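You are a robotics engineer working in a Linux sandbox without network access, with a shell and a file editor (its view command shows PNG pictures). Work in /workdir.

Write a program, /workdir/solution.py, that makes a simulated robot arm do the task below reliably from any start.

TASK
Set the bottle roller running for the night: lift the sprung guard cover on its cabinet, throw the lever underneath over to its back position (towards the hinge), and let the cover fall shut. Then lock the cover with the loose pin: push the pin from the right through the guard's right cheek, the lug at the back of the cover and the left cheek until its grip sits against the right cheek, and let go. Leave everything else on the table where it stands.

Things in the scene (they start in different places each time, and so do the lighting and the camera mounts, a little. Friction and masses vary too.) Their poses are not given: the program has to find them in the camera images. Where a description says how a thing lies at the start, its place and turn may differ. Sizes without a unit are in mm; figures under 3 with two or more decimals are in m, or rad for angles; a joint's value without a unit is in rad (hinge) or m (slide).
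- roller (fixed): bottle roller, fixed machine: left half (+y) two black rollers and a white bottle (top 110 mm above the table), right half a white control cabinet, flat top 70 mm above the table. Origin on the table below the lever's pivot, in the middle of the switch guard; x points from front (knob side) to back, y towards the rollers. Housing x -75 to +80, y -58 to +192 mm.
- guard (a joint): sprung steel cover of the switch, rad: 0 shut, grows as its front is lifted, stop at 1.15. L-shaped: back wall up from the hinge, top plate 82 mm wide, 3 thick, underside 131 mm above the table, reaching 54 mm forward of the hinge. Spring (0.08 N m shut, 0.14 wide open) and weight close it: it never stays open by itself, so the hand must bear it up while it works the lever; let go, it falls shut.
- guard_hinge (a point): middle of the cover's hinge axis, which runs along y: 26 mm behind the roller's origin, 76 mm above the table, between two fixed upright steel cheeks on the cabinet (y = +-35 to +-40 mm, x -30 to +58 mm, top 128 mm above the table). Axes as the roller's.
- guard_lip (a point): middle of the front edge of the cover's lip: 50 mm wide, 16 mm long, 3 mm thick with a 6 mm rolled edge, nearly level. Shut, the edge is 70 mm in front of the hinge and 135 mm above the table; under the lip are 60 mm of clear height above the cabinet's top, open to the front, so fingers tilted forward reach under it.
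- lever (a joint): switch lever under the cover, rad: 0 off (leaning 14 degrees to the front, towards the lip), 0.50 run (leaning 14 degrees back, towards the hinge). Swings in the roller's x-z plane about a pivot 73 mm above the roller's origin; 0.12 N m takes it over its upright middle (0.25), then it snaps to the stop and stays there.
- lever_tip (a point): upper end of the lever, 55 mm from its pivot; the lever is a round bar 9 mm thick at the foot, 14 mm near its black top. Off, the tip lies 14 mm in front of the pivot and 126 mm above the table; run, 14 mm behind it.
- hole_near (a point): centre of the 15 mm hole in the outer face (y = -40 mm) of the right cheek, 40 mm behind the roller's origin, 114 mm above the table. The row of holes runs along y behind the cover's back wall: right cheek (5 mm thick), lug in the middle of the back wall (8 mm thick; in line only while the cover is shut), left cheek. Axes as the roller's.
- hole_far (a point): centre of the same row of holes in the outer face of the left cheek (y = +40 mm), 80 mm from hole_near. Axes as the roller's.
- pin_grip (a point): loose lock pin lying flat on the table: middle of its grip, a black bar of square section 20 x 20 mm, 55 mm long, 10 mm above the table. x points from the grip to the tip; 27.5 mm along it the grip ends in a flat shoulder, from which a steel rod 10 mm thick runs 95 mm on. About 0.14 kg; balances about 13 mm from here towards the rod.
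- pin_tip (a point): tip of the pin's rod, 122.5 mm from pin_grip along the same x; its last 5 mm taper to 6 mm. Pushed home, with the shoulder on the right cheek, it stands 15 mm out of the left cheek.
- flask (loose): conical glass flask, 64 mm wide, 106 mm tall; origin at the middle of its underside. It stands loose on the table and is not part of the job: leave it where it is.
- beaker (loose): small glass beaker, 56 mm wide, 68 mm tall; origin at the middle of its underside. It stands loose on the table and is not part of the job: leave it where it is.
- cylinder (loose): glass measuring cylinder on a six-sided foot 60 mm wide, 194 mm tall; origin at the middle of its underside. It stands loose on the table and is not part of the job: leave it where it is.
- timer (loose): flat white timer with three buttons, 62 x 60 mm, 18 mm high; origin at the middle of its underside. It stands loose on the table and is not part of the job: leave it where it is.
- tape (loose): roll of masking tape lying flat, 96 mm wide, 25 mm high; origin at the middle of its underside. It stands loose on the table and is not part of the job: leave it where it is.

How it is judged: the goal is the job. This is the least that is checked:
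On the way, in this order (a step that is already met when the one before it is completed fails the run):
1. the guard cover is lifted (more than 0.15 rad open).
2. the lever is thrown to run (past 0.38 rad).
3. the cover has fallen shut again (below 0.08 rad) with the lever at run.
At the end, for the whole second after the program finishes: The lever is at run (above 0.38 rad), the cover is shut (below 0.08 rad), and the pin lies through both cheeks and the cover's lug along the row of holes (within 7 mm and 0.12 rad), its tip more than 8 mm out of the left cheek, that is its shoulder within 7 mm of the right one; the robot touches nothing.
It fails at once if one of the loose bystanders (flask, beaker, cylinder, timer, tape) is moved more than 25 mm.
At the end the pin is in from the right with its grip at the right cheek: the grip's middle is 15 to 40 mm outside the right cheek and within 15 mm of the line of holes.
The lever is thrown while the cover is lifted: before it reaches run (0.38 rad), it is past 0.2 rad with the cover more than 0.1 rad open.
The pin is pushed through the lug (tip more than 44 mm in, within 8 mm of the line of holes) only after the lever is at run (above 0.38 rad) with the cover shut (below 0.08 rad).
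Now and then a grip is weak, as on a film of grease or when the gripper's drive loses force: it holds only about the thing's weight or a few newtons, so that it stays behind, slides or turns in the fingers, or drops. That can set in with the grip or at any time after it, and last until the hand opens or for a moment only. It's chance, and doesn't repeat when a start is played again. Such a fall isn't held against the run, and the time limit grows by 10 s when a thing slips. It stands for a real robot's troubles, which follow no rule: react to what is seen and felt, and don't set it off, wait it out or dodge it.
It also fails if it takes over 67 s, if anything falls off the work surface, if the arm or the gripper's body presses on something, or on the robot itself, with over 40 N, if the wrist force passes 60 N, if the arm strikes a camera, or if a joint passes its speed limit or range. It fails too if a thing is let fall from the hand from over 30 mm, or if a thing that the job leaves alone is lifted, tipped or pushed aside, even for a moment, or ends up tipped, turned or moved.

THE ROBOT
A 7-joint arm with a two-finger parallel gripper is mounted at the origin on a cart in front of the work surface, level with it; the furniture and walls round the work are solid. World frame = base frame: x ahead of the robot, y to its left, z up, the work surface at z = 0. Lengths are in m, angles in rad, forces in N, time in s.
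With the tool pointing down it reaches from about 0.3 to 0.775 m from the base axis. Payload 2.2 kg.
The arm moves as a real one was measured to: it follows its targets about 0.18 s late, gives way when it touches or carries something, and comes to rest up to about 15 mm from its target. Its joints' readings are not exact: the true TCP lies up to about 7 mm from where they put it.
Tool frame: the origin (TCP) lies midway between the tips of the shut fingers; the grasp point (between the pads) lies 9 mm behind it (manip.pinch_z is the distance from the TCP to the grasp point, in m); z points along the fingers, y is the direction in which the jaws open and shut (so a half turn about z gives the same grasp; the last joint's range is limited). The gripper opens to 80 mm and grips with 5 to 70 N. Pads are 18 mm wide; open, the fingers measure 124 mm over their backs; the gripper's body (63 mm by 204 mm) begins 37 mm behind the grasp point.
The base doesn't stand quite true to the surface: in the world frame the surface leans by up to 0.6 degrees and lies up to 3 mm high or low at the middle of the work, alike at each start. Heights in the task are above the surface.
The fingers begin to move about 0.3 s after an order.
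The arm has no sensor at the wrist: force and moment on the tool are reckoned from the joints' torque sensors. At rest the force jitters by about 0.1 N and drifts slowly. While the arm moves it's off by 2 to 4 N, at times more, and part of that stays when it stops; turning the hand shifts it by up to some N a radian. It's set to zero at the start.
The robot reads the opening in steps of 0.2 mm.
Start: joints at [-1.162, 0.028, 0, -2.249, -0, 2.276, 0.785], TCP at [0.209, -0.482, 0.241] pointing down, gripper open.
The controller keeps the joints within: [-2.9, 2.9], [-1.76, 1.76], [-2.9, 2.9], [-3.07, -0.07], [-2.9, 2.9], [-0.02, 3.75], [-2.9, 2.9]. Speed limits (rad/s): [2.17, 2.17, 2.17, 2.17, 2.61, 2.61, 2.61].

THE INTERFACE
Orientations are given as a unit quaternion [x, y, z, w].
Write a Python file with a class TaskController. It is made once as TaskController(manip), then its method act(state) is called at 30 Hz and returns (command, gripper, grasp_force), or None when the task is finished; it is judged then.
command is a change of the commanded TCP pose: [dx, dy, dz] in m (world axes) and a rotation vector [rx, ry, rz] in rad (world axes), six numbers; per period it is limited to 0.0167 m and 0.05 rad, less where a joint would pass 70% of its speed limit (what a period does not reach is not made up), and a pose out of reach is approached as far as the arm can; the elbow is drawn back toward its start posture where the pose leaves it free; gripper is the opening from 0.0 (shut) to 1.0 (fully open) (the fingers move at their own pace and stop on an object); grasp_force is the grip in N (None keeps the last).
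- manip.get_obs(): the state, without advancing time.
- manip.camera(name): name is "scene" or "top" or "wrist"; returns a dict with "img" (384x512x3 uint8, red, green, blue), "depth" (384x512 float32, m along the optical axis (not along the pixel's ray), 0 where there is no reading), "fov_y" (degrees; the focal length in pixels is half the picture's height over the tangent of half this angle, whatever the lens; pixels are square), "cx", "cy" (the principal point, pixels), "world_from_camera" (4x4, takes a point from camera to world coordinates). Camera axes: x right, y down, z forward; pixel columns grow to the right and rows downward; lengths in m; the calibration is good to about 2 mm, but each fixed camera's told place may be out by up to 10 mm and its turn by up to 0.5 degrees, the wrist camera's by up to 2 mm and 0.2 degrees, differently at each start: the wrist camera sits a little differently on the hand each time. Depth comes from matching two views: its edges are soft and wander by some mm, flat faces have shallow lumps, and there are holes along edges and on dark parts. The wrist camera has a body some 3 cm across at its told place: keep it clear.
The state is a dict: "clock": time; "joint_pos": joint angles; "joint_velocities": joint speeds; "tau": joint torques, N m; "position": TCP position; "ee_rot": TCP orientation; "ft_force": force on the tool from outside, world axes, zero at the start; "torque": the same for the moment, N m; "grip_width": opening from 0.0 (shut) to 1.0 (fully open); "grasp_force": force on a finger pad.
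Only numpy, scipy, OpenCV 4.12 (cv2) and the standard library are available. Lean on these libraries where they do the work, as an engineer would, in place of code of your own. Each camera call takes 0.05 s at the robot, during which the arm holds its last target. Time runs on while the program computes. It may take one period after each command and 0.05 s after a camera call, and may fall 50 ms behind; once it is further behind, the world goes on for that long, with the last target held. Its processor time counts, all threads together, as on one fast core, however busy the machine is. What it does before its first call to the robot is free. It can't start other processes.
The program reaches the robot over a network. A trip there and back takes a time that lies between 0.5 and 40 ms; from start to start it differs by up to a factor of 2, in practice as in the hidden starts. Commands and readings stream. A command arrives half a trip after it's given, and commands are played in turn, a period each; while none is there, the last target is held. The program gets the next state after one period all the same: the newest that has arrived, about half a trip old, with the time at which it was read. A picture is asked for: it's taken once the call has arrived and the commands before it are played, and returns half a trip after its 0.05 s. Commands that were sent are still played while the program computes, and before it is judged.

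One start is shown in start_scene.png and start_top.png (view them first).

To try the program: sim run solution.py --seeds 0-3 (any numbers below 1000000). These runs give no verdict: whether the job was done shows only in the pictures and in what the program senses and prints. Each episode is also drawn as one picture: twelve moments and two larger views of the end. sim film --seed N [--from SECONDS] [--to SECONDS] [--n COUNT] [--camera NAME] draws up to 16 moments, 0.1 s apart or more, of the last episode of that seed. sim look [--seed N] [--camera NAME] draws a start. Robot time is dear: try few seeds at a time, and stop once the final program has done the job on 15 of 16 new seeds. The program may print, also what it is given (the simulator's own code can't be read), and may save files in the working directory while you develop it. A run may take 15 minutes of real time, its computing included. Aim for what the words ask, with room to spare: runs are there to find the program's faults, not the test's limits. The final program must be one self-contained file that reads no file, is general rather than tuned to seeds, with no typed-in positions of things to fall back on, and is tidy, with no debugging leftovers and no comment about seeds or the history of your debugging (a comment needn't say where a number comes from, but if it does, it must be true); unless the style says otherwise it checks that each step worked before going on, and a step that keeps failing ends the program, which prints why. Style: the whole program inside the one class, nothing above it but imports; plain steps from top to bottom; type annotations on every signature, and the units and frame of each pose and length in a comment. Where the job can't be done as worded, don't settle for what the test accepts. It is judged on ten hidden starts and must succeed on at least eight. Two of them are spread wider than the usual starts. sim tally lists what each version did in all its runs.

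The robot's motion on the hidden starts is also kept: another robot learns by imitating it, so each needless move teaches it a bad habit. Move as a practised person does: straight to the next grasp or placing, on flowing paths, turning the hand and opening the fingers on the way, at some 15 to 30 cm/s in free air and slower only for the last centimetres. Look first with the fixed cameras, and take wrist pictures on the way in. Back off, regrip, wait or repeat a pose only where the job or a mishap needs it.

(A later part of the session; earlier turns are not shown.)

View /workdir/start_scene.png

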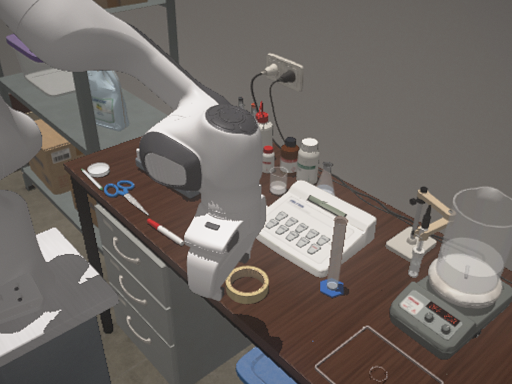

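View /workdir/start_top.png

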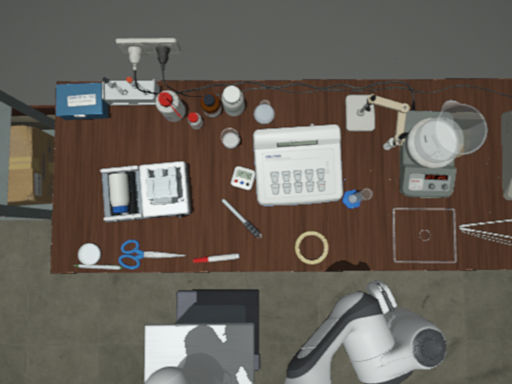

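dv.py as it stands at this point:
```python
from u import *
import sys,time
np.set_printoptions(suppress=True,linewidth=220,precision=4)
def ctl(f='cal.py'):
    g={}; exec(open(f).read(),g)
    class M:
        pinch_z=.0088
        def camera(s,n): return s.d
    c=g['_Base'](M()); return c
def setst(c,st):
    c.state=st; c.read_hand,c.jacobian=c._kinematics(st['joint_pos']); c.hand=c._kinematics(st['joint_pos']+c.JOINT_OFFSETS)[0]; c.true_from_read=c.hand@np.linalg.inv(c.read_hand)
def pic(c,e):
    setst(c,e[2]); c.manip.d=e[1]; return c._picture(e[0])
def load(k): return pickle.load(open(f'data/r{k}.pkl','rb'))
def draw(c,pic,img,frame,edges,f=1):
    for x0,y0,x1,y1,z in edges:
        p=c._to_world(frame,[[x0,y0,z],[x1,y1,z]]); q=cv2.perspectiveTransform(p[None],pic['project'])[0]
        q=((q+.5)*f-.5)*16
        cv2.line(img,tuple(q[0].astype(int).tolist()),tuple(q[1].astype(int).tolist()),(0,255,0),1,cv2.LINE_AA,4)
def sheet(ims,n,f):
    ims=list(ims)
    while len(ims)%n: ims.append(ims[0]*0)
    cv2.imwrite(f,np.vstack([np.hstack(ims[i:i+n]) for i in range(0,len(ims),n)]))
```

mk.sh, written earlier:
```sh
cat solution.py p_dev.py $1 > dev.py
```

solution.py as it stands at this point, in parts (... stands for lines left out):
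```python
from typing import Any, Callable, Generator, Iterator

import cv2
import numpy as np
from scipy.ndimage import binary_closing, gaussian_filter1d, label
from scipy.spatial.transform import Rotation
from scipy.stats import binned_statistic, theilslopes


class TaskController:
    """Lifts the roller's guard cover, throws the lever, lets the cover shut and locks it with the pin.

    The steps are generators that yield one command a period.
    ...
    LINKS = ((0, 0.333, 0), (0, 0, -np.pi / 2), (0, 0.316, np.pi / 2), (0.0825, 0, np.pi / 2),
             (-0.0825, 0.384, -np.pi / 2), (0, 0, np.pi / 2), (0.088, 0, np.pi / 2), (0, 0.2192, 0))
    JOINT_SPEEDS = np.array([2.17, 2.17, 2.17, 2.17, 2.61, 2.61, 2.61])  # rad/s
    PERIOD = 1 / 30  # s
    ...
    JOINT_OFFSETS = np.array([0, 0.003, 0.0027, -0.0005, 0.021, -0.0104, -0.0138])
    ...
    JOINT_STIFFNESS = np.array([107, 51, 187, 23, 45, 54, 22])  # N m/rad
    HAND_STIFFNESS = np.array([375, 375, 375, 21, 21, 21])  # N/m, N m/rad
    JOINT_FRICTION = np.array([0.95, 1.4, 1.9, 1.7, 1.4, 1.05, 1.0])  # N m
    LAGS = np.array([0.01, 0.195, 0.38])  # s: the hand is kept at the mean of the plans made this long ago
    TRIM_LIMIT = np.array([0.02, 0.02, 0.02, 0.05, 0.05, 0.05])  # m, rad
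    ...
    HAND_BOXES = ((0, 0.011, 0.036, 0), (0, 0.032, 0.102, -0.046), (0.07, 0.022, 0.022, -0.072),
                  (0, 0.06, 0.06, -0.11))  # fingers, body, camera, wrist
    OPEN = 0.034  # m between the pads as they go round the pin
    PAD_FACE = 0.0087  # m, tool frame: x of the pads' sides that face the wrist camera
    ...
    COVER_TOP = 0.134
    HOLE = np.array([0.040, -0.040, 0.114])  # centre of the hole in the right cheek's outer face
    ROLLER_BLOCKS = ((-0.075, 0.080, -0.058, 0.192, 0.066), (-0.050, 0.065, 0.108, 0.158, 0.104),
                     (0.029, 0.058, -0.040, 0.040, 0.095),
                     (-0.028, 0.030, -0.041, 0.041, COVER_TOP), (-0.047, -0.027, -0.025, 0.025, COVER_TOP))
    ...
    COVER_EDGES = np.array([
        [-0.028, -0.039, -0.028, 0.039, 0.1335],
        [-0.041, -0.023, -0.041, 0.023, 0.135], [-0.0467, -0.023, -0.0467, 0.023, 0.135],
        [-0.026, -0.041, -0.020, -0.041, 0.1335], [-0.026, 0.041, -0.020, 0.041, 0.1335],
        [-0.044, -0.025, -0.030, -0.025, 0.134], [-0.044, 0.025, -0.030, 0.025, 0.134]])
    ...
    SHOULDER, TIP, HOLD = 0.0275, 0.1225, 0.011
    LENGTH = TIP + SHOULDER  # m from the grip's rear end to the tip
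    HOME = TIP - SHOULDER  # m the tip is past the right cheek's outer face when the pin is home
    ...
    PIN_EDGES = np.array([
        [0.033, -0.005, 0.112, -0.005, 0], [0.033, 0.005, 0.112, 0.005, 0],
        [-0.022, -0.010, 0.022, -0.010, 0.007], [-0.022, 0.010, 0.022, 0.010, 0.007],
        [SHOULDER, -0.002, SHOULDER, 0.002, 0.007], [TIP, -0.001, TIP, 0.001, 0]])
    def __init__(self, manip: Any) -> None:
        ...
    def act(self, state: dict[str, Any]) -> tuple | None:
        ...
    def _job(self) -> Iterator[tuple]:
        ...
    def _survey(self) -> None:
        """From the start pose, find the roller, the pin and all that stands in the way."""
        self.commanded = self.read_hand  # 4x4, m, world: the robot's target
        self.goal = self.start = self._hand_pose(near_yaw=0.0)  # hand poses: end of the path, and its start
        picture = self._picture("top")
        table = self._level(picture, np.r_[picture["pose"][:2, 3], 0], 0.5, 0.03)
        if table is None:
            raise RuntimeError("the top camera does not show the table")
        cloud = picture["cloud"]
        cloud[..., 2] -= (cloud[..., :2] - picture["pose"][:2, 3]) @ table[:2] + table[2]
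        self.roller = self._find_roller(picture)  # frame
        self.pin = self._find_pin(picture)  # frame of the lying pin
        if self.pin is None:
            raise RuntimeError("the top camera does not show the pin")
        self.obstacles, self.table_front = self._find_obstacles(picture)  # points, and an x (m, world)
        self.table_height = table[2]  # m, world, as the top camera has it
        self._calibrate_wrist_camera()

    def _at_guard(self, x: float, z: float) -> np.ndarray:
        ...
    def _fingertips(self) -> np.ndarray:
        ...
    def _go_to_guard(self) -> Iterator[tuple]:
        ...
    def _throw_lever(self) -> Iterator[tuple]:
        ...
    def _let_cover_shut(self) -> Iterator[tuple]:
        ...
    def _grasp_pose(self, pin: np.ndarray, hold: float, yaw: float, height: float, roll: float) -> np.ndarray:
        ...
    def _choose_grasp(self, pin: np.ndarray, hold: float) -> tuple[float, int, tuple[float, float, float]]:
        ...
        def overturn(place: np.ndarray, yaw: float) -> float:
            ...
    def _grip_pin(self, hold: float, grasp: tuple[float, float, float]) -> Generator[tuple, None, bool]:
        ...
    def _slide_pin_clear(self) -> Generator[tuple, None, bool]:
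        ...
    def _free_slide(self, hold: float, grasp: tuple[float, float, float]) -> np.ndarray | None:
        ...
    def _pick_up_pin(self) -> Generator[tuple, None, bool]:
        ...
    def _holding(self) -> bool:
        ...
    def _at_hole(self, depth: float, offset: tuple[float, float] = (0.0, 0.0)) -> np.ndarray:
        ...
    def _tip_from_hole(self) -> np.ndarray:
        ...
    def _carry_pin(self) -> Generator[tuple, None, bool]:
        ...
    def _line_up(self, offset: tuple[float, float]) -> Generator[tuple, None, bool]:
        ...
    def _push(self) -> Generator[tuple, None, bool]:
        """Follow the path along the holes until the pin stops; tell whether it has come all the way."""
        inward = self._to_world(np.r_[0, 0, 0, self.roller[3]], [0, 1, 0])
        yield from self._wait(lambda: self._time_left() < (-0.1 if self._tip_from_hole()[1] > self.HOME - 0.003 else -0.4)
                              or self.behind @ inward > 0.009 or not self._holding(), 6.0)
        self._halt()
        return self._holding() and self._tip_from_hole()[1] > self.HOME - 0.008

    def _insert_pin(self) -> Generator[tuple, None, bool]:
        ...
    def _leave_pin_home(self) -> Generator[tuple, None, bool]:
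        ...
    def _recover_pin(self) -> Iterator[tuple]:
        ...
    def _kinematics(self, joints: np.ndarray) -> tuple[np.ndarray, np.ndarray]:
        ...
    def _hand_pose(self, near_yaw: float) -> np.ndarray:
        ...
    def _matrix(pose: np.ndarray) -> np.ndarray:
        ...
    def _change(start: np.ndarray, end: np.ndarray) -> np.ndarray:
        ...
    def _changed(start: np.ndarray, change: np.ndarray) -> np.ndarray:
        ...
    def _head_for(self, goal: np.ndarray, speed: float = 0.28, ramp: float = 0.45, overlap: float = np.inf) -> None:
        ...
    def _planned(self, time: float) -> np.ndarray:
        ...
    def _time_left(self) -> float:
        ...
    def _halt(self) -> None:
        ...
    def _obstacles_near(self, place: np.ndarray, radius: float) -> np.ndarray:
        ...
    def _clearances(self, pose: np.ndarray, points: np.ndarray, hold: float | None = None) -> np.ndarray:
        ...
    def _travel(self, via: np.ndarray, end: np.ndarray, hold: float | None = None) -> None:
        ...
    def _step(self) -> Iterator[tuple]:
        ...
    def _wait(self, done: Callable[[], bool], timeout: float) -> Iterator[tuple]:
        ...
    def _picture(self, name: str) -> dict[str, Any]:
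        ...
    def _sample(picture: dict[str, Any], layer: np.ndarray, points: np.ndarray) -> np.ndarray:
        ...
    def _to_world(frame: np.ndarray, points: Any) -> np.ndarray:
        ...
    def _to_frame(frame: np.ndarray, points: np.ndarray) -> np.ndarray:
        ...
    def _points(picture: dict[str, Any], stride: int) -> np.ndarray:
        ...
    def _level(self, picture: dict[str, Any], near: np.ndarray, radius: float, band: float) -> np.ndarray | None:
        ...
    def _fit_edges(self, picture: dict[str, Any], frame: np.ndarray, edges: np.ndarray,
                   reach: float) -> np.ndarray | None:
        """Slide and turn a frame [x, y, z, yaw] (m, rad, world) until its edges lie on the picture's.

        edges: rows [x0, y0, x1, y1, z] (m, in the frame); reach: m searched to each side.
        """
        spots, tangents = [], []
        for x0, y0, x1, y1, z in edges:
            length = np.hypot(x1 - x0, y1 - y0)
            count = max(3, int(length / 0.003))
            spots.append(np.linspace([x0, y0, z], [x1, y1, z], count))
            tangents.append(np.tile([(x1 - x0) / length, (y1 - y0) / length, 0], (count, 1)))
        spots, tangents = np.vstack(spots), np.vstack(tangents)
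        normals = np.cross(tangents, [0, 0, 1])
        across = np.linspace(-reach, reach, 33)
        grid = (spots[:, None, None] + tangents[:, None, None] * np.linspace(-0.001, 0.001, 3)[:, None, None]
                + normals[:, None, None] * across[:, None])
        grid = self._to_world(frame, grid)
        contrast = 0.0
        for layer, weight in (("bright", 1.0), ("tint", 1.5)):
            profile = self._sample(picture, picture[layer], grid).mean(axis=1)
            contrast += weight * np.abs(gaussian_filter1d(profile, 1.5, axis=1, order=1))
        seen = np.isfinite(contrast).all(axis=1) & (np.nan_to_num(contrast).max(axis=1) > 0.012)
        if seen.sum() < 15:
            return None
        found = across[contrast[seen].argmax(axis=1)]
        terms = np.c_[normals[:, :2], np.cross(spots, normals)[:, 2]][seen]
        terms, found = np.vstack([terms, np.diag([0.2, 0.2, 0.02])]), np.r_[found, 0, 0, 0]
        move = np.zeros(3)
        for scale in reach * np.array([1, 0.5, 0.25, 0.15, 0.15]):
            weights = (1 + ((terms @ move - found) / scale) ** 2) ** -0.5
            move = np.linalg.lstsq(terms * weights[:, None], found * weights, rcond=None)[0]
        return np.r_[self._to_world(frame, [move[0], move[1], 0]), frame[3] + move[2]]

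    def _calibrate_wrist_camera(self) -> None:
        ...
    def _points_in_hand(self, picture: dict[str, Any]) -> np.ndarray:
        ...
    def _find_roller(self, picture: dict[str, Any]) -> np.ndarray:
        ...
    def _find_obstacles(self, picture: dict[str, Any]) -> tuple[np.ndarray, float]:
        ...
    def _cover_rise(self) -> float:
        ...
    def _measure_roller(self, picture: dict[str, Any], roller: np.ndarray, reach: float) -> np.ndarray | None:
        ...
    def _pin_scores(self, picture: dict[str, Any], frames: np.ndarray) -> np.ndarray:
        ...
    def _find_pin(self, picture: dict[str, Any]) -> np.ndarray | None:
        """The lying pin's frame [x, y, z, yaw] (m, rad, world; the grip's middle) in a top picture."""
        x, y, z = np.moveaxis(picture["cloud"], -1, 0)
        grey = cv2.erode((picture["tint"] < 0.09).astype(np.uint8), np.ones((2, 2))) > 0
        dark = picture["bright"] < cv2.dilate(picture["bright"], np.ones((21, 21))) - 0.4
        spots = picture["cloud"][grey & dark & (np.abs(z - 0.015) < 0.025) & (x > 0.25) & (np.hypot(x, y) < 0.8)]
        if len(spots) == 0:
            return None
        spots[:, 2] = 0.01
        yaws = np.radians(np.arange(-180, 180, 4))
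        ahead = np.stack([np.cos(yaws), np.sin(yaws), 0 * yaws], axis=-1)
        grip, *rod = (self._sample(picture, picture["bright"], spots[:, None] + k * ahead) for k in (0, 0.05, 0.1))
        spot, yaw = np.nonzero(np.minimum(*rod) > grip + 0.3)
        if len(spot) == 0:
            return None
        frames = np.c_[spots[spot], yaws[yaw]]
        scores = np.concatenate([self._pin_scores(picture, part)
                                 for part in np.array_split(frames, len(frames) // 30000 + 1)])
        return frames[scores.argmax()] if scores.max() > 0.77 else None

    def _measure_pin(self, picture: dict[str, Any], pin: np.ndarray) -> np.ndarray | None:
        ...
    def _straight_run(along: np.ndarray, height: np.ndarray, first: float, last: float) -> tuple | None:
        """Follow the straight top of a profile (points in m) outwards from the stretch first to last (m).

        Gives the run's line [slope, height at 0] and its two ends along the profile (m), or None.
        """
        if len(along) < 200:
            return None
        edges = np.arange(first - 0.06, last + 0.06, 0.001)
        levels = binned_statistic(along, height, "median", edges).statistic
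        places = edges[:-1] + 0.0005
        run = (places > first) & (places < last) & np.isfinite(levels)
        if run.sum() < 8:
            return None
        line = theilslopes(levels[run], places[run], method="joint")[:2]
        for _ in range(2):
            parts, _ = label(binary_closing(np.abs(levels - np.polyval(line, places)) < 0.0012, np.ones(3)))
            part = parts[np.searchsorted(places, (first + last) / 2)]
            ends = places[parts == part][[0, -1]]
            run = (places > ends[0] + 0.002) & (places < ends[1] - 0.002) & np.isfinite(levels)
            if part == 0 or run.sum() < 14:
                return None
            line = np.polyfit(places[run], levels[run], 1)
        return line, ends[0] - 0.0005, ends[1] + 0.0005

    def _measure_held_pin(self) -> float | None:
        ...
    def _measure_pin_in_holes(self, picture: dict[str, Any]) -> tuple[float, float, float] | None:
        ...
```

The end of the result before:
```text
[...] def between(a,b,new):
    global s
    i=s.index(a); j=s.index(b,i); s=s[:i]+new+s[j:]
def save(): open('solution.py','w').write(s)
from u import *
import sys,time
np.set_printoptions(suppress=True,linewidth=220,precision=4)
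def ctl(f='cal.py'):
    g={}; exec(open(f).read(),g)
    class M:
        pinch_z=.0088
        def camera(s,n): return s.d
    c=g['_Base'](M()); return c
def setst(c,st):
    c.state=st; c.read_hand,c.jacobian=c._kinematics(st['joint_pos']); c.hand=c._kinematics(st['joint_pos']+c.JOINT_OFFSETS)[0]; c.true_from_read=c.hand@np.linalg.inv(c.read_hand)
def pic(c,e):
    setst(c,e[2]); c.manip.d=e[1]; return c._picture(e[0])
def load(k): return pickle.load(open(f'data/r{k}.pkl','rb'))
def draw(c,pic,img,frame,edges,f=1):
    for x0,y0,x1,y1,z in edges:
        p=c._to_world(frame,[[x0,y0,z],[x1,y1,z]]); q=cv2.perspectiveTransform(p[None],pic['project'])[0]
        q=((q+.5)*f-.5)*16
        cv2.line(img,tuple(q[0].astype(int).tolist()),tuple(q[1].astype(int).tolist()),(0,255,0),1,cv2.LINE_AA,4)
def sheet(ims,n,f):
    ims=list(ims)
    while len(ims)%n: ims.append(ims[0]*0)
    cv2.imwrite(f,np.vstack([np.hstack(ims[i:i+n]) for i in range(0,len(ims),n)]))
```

```bash
cd /workdir && sh mk.sh && cat > t9.py <<'E'
from dv import *
c=ctl('dev.py'); d=load(19)
c.camera_shift=d['vars']['camera_shift']
tops=[e for e in d['pics'] if e[0]=='top']
print(len(tops))
orig=c._pin_scores
def sp(p,f):
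    s=orig(p,f); i=s.argmax(); print('  best',s[i],f[i],len(f)); return s
c._pin_scores=sp
for e in tops[::2]:
    p=pic(c,e); print(e[2]['clock'],c._find_pin(p))
im=tops[-1][1]['img'][150:280,230:340,::-1]
cv2.imwrite('a.png',cv2.resize(im,None,fx=6,fy=6,interpolation=cv2.INTER_NEAREST))
print(p['cloud'][205:245:2,286].round(3))
E
python3 t9.py
```

View /workdir/a.png

```text
17
  best 0.99213225 [ 0.3548 -0.2823  0.01   -1.117 ] 8915
0.0 [ 0.3548 -0.2823  0.01   -1.117 ]
  best 0.52981037 [0.3522 0.0491 0.01   1.4661] 7947
11.85 None
  best 0.70220804 [ 0.4226 -0.2544  0.01   -0.1396] 8400
12.475 None
  best 0.7068491 [ 0.4226 -0.2546  0.01   -0.1396] 9502
13.125 None
  best 0.70351833 [ 0.4226 -0.2545  0.01   -0.1396] 8674
13.7417 None
  best 0.7029137 [ 0.4226 -0.254   0.01   -0.1396] 9273
14.3667 None
  best 0.7013193 [ 0.4226 -0.2544  0.01   -0.1396] 9580
14.9917 None
  best 0.6993782 [ 0.4226 -0.2541  0.01   -0.1396] 9630
15.6167 None
  best 0.70646626 [ 0.4226 -0.2542  0.01   -0.1396] 8827
16.2417 None
[[ 0.507 -0.259  0.019]
 [ 0.502 -0.26   0.009]
 [ 0.496 -0.26   0.007]
 [ 0.489 -0.26   0.012]
 [ 0.483 -0.259  0.018]
 [ 0.477 -0.26   0.018]
 [ 0.471 -0.26   0.017]
 [ 0.465 -0.26   0.016]
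 [ 0.459 -0.26   0.012]
 [ 0.453 -0.261  0.009]
 [ 0.447 -0.26   0.015]
 [ 0.441 -0.26   0.013]
 [ 0.435 -0.261  0.012]
 [ 0.429 -0.261  0.012]
 [ 0.423 -0.261  0.005]
 [ 0.417 -0.261  0.006]
 [ 0.411 -0.262 -0.002]
 [ 0.405 -0.262 -0.003]
 [ 0.399 -0.263 -0.006]
 [ 0.393 -0.263 -0.006]]
```

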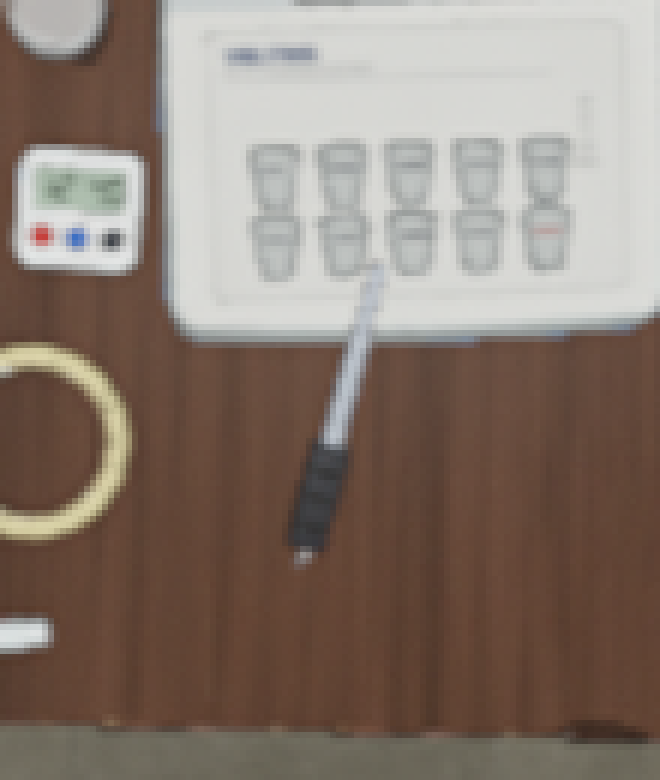

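```bash
cd /workdir && cat > e.py <<'E'
exec(open('ed.py').read())
rep('''        picture = self._picture("top")
        table = self._level(picture, np.r_''','''        self.first_view = picture = self._picture("top")
        table = self._level(picture, np.r_''')
rep('''        return frames[scores.argmax()] if scores.max() > 0.77 else None
''','''        # A fallen pin may lie propped on something, so a poorer match will do where there was none at the start.
        best = np.argsort(scores)[-200:]
        at_start = {**picture, "tint": self.first_view["tint"], "bright": self.first_view["bright"]}
        scores[best] += 0.2 * (self._pin_scores(at_start, frames[best]) < 0.3)
        return frames[scores.argmax()] if scores.max() > 0.77 else None
''')
rep('''        yield from self._wait(lambda: self._time_left() < (-0.1 if self._tip_from_hole()[1] > self.HOME - 0.003 else -0.4)
                              or self.behind @ inward > 0.009 or not self._holding(), 6.0)
''','''        yield from self._wait(lambda: (self._time_left() < -0.1 and self._tip_from_hole()[1] > self.HOME - 0.003)
                              or self._time_left() < -0.4 or self.behind @ inward > 0.009 or not self._holding(), 6.0)
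''')
save()
E
python3 e.py; sh mk.sh f_drop.py; sim run dev.py --seeds 113 | grep -v _travel
```

```text
seed 113: ran (23.12 s, 0.09 s of it while the program computed)
  peaks (forces smoothed over 0.04 s; joint_speed as a share of its limit): {'wrist_N': 15.48, 'joint_speed': 0.38}
  printed:
    2.9 _measure_roller [0.5491, 0.0562, 0.0017, 0.0758] [0.5571, 0.0601, 0.0, 0.0524]
    4.9 _cover_rise 0.0165 
    4.9 _throw_lever None [-0.0107, -0.0007, 0.1141]
    5.9 _cover_rise 0.0006 
    7.6 _measure_pin [0.3533, -0.28, 0.0095, -1.0968] [0.3549, -0.2823, 0.0117, -1.117]
    9.1 _grip_pin True (1, [0.3583, -0.2898, 0.0035, -1.0968, 0.0, 0.0], 0.0196)
    9.1 _measure_held_pin 0.1122 ([0.112, 0.0, -0.0069], 0.0029, 0.0196)
    9.7 _measure_held_pin 0.0 ([0.112, 0.0, -0.007], 0.0029, 0.0196)
    10.7 _measure_held_pin None ([0.112, 0.0, -0.007], 0.0029, 0.0264)
    The pin is badly held: laying it down for a new grip.
    The pin is not in the fingers: looking for it.
    12.6 _recover_pin None [0.4076, -0.2482, 0.01, -0.2094]
    14.1 _measure_pin [0.4136, -0.2531, 0.0099, -0.1744] [0.4076, -0.2482, 0.01, -0.2094]
    15.6 _grip_pin True (1, [0.4245, -0.255, 0.0039, -0.1744, 0.0, 0.0], 0.0196)
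    15.6 _measure_held_pin 0.0267 ([0.1133, 0.0, -0.0337], 0.1811, 0.0196)
    16.1 _measure_held_pin 0.0 ([0.1133, 0.0, -0.0336], 0.1805, 0.0196)
    17.7 _measure_held_pin 0.0 ([0.1133, 0.0, -0.0337], 0.1823, 0.0196)
    18.4 _measure_held_pin 0.0 ([0.1133, 0.0, -0.0337], 0.183, 0.0196)
    18.6 _line_up True [-0.0005, -0.0163, -0.0015]
    20.4 _push True [0.0002, 0.0947, -0.0001]
    21.7 _measure_pin_in_holes (0.0947, 0.0038, 0.0659) 
    Done: the lever is thrown, the cover is shut and the pin is home.
    saved 22
seed 113 drawn, picture: /workdir/pics/film_48_113.png
1 run
```

```bash
cd /workdir && cat > f_hole.py <<'E'
_pu=TaskController._pick_up_pin
def _p(s):
    if not hasattr(s,'inj'): s.inj=1; s.roller=np.r_[s._to_world(s.roller,[0.0065,0,0]),s.roller[3]]
    return (yield from _pu(s))
TaskController._pick_up_pin=_p
E
cat > f_short.py <<'E'
_lu=TaskController._line_up
def _p(s,o):
    r=yield from _lu(s,o)
    if not hasattr(s,'inj'): s.inj=1; s.tip=s.tip+[s.side*0.012,0,0]
    return r
TaskController._line_up=_p
E
cat > f_turn.py <<'E'
_gp=TaskController._grip_pin
def _p(s,h,g):
    first=not hasattr(s,'inj'); s.inj=1
    r=yield from _gp(s,h-(0.005 if first else 0),g)
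    return r
TaskController._grip_pin=_p
_st=TaskController._step
def _step(s):
    if s.opening==0 and s.width>.015 and s.width<.022 and not hasattr(s,'dropped') and hasattr(s,'grasp') and np.linalg.norm(s.hand[:2,3]-s.grasp[:2])>.03: s.dropped=s.state['clock']
    yield from _st(s)
TaskController._step=_step
_mh=TaskController._measure_held_pin
def _m(s):
    r=_mh(s)
    if hasattr(s,'dropped') and not hasattr(s,'once'): s.once=1; return None
    return r
TaskController._measure_held_pin=_m
E
for p in "f_hole.py 120" "f_short.py 121" "f_turn.py 122"; do set -- $p; sh mk.sh $1; sim run dev.py --seeds $2 | grep -v _travel; done
```

```text
seed 120: ran (20.65 s, 0.07 s of it while the program computed)
  peaks (forces smoothed over 0.04 s; joint_speed as a share of its limit): {'wrist_N': 15.75, 'joint_speed': 0.45}
  printed:
    2.8 _measure_roller [0.5962, 0.0487, 0.0023, 0.0933] [0.5963, 0.0363, 0.0, 0.1047]
    4.9 _cover_rise 0.0165 
    4.9 _throw_lever None [-0.0103, 0.0005, 0.1147]
    5.9 _cover_rise 0.0005 
    7.4 _measure_pin [0.3677, -0.2066, 0.0103, -1.1443] [0.3619, -0.1995, 0.0123, -1.0472]
    8.9 _grip_pin True (1, [0.3722, -0.2166, 0.0043, -1.1443, 0.0, 0.0], 0.0196)
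    8.9 _measure_held_pin 0.1133 ([0.113, 0.0, -0.0074], 0.0046, 0.0196)
    9.4 _measure_held_pin 0.0001 ([0.113, 0.0, -0.0075], 0.0063, 0.0196)
    11.7 _measure_held_pin 0.0002 ([0.113, 0.0, -0.0073], 0.0055, 0.0196)
    12.4 _measure_held_pin 0.0001 ([0.113, 0.0, -0.0074], 0.0065, 0.0196)
    12.5 _line_up True [-0.0006, -0.0146, -0.0017]
    13.3 _push False [-0.0015, 0.0027, -0.001]
    14.0 _measure_held_pin 0.0 ([0.113, 0.0, -0.0074], 0.0062, 0.0196)
    14.0 _line_up True [0.001, -0.0145, 0.0038]
    14.9 _push False [-0.0002, -0.0002, 0.0036]
    15.7 _measure_held_pin 0.0001 ([0.113, 0.0, -0.0073], 0.0048, 0.0196)
    16.1 _line_up True [0.0016, -0.0108, -0.0051]
    18.0 _push True [-0.0035, 0.0937, -0.0031]
    19.3 _measure_pin_in_holes (0.0926, 0.0045, 0.0696) 
    Done: the lever is thrown, the cover is shut and the pin is home.
    saved 23
seed 120 drawn, picture: /workdir/pics/film_49_120.png
1 run
seed 121: ran (22.02 s, 0.13 s of it while the program computed)
  peaks (forces smoothed over 0.04 s; joint_speed as a share of its limit): {'wrist_N': 10.57, 'joint_speed': 0.58}
  printed:
    3.0 _measure_roller [0.5825, 0.074, 0.0027, 0.0671] [0.5771, 0.0681, 0.0, 0.0524]
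    5.1 _cover_rise 0.0164 
    5.1 _throw_lever None [-0.0104, -0.0006, 0.1143]
    6.0 _cover_rise 0.0007 
    8.1 _measure_pin [0.4232, -0.3178, 0.011, -1.7231] [0.4201, -0.3166, 0.0127, -1.7453]
    9.6 _grip_pin True (-1, [0.4215, -0.3286, 0.005, 1.4185, 0.0, 0.0], 0.0196)
    9.6 _measure_held_pin 0.1131 ([-0.1129, 0.0, -0.0059], -0.0051, 0.0196)
    10.1 _measure_held_pin 0.001 ([-0.113, 0.0, -0.0069], 0.003, 0.0196)
    12.4 _measure_held_pin 0.001 ([-0.113, 0.0, -0.0059], -0.0043, 0.0196)
    13.1 _measure_held_pin 0.0001 ([-0.113, 0.0, -0.006], -0.0035, 0.0196)
    13.1 _line_up True [0.0, -0.0149, -0.0016]
    14.7 _push True [-0.0005, 0.097, -0.0001]
    16.0 _measure_pin_in_holes (0.0836, 0.0039, 0.0706) 
    19.4 _push True [0.0, 0.0935, -0.0011]
    20.6 _measure_pin_in_holes (0.0936, 0.0044, 0.069) 
    Done: the lever is thrown, the cover is shut and the pin is home.
    saved 24
seed 121 drawn, picture: /workdir/pics/film_50_121.png
1 run
seed 122: ran (27.09 s, 0.28 s of it while the program computed)
  peaks (forces smoothed over 0.04 s; joint_speed as a share of its limit): {'wrist_N': 10.16, 'joint_speed': 0.59}
  printed:
    3.1 _measure_roller [0.5763, 0.0813, 0.0013, -0.0214] [0.5629, 0.0721, 0.0, -0.0524]
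    5.3 _cover_rise 0.0165 
    5.3 _throw_lever None [-0.0102, 0.0001, 0.115]
    6.3 _cover_rise 0.0005 
    8.3 _measure_pin [0.3756, -0.2307, 0.0094, -1.8106] [0.3813, -0.2253, 0.0113, -1.885]
    9.8 _grip_pin True (-1, [0.3742, -0.2365, 0.0034, 1.331, 0.0, 0.0], 0.0196)
    9.8 _measure_held_pin 0.1171 ([-0.1169, 0.0, -0.0059], -0.005, 0.0196)
    10.3 _measure_held_pin 0.0012 ([-0.117, 0.0, -0.0071], 0.0044, 0.0196)
    12.6 _measure_held_pin 0.0012 ([-0.117, 0.0, -0.0059], -0.0046, 0.0196)
    The pin is badly held: laying it down for a new grip.
    16.8 _recover_pin None [0.3756, -0.2307, 0.0094, -1.8106]
    17.4 _measure_pin [0.3765, -0.2311, 0.0093, -1.8046] [0.3756, -0.2307, 0.0094, -1.8106]
    18.9 _grip_pin True (-1, [0.3739, -0.2418, 0.0033, 1.337, 0.0, 0.0], 0.0196)
    18.9 _measure_held_pin 0.005 ([-0.112, 0.0, -0.0057], -0.0033, 0.0196)
    19.4 _measure_held_pin 0.0004 ([-0.112, 0.0, -0.0061], 0.0002, 0.0196)
    21.8 _measure_held_pin 0.0041 ([-0.1121, 0.0, -0.002], 0.0131, 0.0194)
    22.4 _measure_held_pin 0.001 ([-0.1111, 0.0, -0.0022], 0.015, 0.0194)
    22.5 _line_up True [0.0009, -0.0152, 0.0002]
    24.4 _push True [0.0, 0.0932, -0.0001]
    25.7 _measure_pin_in_holes (0.0927, 0.0041, 0.068) 
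    Done: the lever is thrown, the cover is shut and the pin is home.
    saved 25
seed 122 drawn, picture: /workdir/pics/film_51_122.png
1 run
```

```bash
cd /workdir && awk 'length>120{print FILENAME": "FNR": "length}' solution.py; python3 -m pyflakes solution.py 2>&1 | head; python3 - <<'E'
import ast,re
src=open('solution.py').read(); t=ast.parse(src)
for n in ast.walk(t):
    if isinstance(n,ast.FunctionDef):
        if n.returns is None or any(a.annotation is None for a in n.args.args if a.arg!='self'): print('unannotated',n.name)
        if len(re.findall(r'\b'+n.name+r'\b',src))<2: print('unused',n.name)
for w in set(re.findall(r'self\.(\w+)',src))|set(re.findall(r'^    ([A-Z_]+)',src,re.M))|{'Any','Callable','Generator','Iterator','binary_closing','gaussian_filter1d','label','binned_statistic','theilslopes'}:
    if len(re.findall(r'\b'+w+r'\b',src))<2: print('once',w)
print([type(n).__name__ for n in t.body]); print(re.findall(r'(?i).*(?:seed|debug|todo).*',src))
E
sim run solution.py --seeds 200-203
```

```text
unused __init__
unused act
['ImportFrom', 'Import', 'Import', 'ImportFrom', 'ImportFrom', 'ImportFrom', 'ClassDef']
[]
seed 200: ran (16.34 s, 0.17 s of it while the program computed)
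  peaks (forces smoothed over 0.04 s; joint_speed as a share of its limit): {'wrist_N': 7.01, 'joint_speed': 0.51}
  printed:
    Done: the lever is thrown, the cover is shut and the pin is home.
seed 201: ran (17.53 s, 0.19 s of it while the program computed)
  peaks (forces smoothed over 0.04 s; joint_speed as a share of its limit): {'wrist_N': 8.14, 'joint_speed': 0.64}
  printed:
    Done: the lever is thrown, the cover is shut and the pin is home.
seed 202: ran (16.58 s, 0.08 s of it while the program computed)
  peaks (forces smoothed over 0.04 s; joint_speed as a share of its limit): {'wrist_N': 5.87, 'joint_speed': 0.54}
  printed:
    Done: the lever is thrown, the cover is shut and the pin is home.
seed 203: ran (19.35 s, 0.23 s of it while the program computed)
  peaks (forces smoothed over 0.04 s; joint_speed as a share of its limit): {'wrist_N': 13.39, 'joint_speed': 0.49}
  printed:
    The pin is badly held: laying it down for a new grip.
    Done: the lever is thrown, the cover is shut and the pin is home.
seed 200 drawn, picture: /workdir/pics/film_55_200.png
seed 201 drawn, picture: /workdir/pics/film_55_201.png
seed 202 drawn, picture: /workdir/pics/film_55_202.png
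seed 203 drawn, picture: /workdir/pics/film_55_203.png
4 run
```

View /workdir/pics/film_55_203.png

View /workdir/pics/film_55_201.png

```bash
cd /workdir && sim film --seed 203 --from 8.5 --to 13.5 --n 16 --camera wrist; sim film --seed 201 --from 3.6 --to 6.6 --n 12 --camera wrist
```

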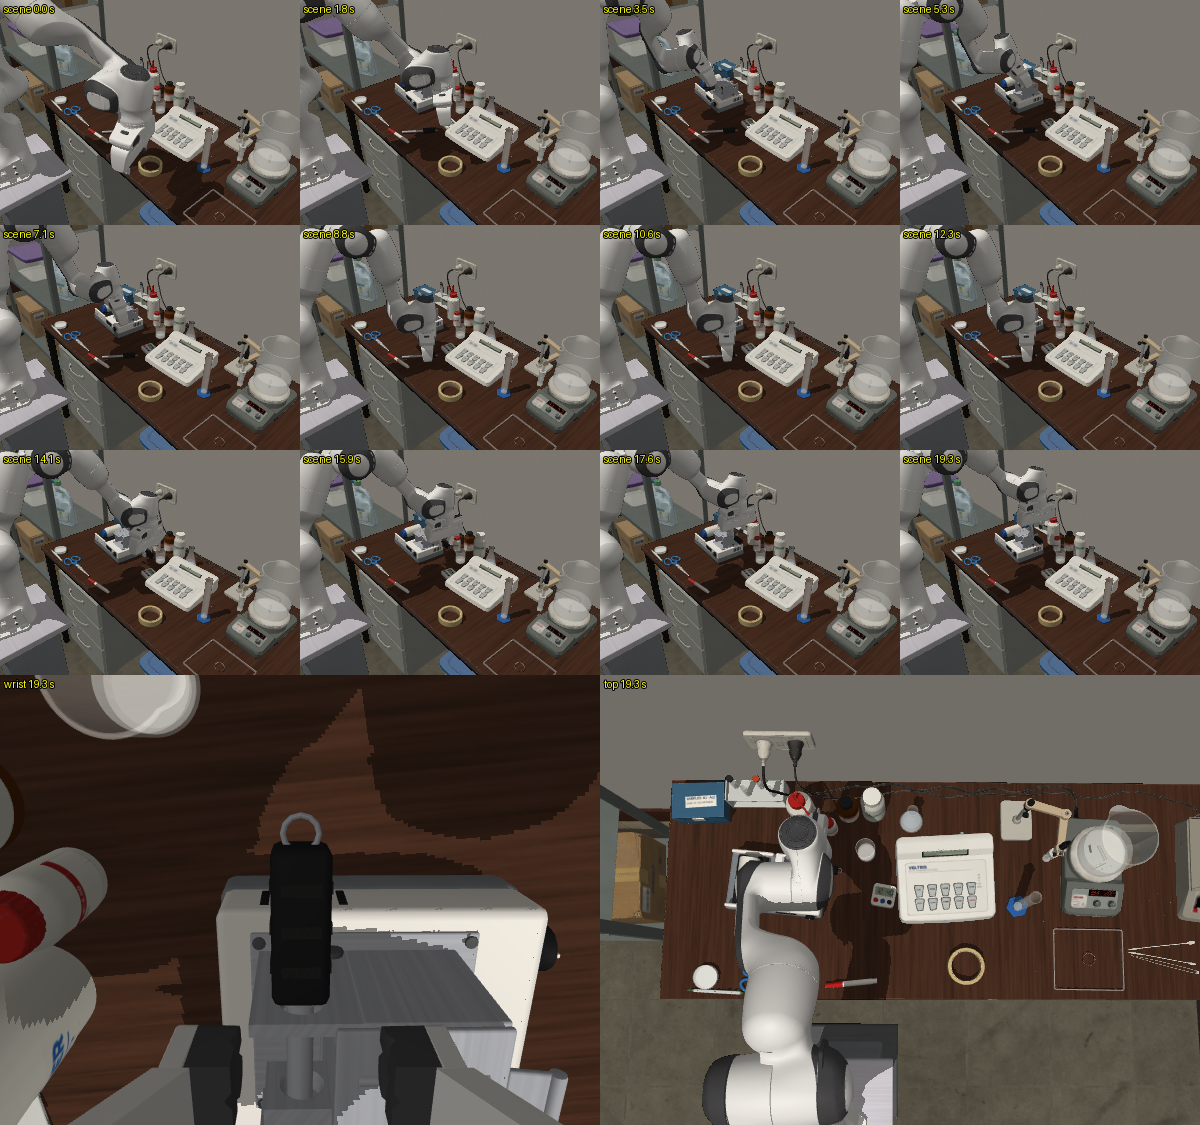

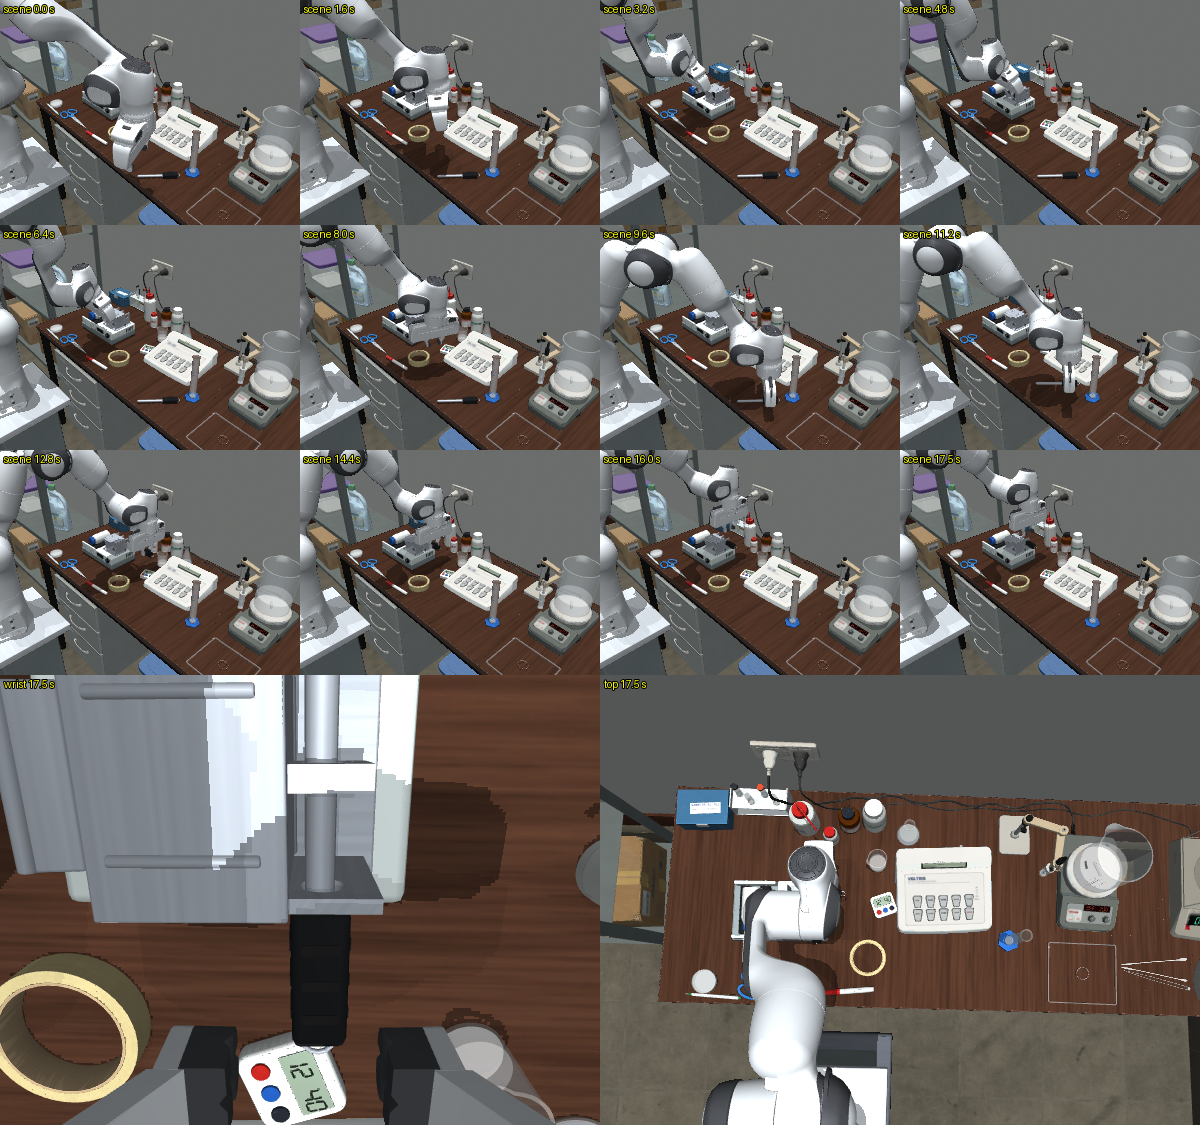

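```text
picture: /workdir/pics/part_1_203.png
picture: /workdir/pics/part_2_201.png
```

View /workdir/pics/part_1_203.png

View /workdir/pics/part_2_201.png

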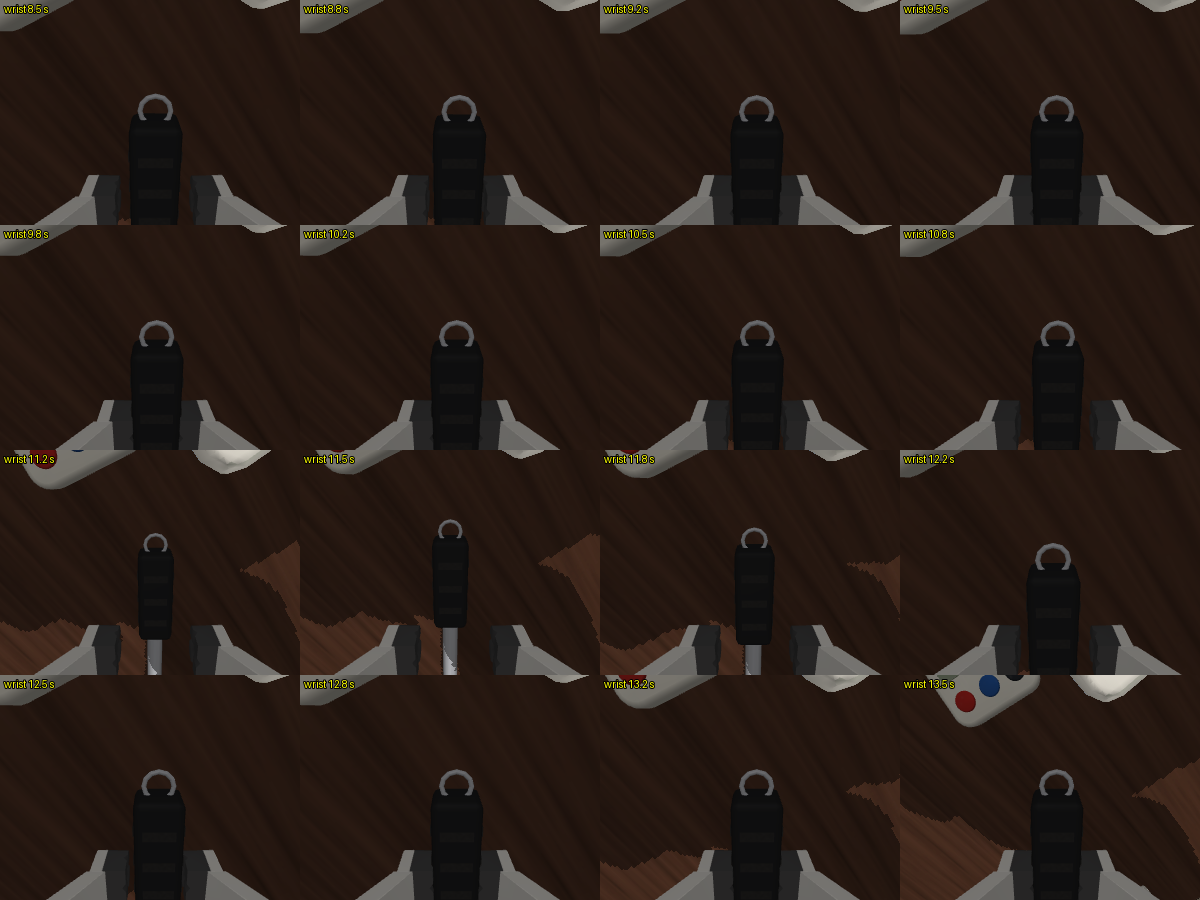

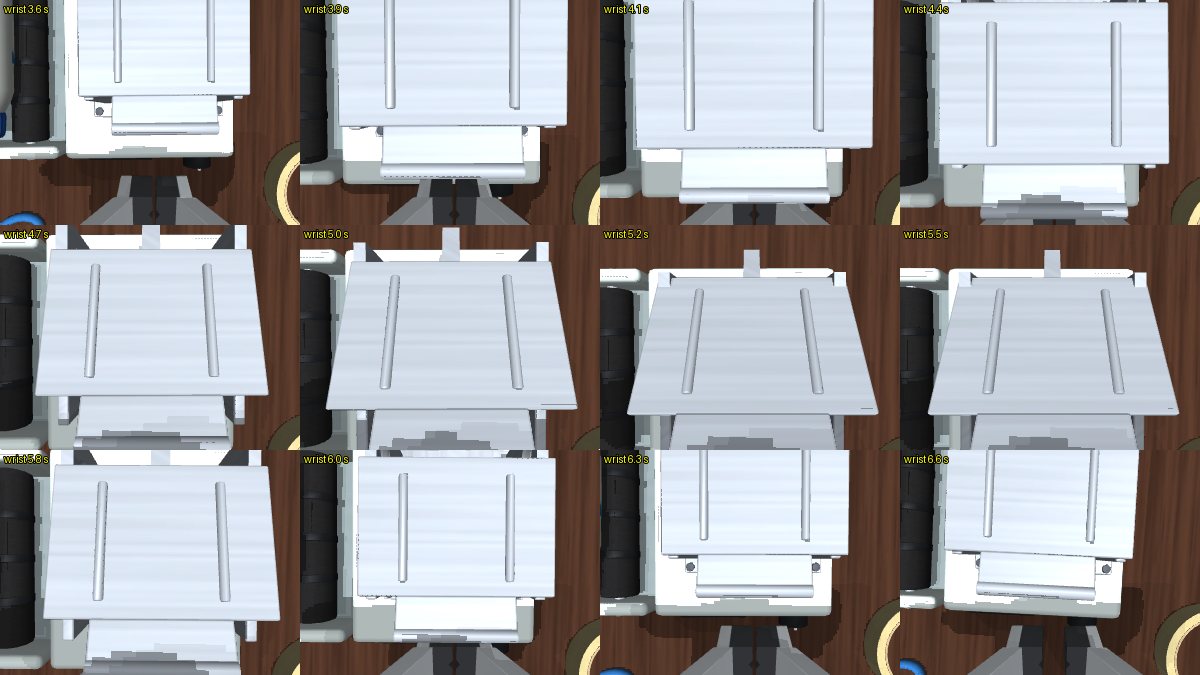

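```bash
cd /workdir && sh mk.sh; sim run dev.py --seeds 203 | grep -v _travel
```

```text
seed 203: ran (15.54 s, 0.1 s of it while the program computed)
  peaks (forces smoothed over 0.04 s; joint_speed as a share of its limit): {'wrist_N': 8.85, 'joint_speed': 0.5}
  printed:
    3.1 _measure_roller [0.592, 0.079, 0.0006, -0.0869] [0.5877, 0.0923, 0.0, -0.1047]
    5.2 _cover_rise 0.0163 
    5.2 _throw_lever None [-0.0106, 0.0001, 0.1156]
    6.2 _cover_rise 0.0006 
    7.3 _measure_pin [0.4699, -0.1136, 0.0095, 2.5339] [0.4763, -0.1132, 0.0106, 2.5831]
    8.8 _grip_pin True (-1, [0.4608, -0.1073, 0.0035, -0.6077, 0.0, 0.0], 0.0196)
    8.8 _measure_held_pin 0.1131 ([-0.1129, 0.0, -0.006], -0.0063, 0.0196)
    9.3 _measure_held_pin 0.0007 ([-0.113, 0.0, -0.0067], -0.0005, 0.0196)
    10.2 _measure_held_pin 0.0006 ([-0.1129, 0.0, -0.006], -0.0056, 0.0196)
    10.9 _measure_held_pin 0.0004 ([-0.1129, 0.0, -0.0056], -0.0084, 0.0196)
    11.1 _line_up True [0.0012, -0.0141, -0.0016]
    12.9 _push True [0.0006, 0.0942, -0.0014]
    14.2 _measure_pin_in_holes (0.0937, 0.004, 0.0657) 
    Done: the lever is thrown, the cover is shut and the pin is home.
    saved 26
seed 203 drawn, picture: /workdir/pics/film_56_203.png
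1 run
```

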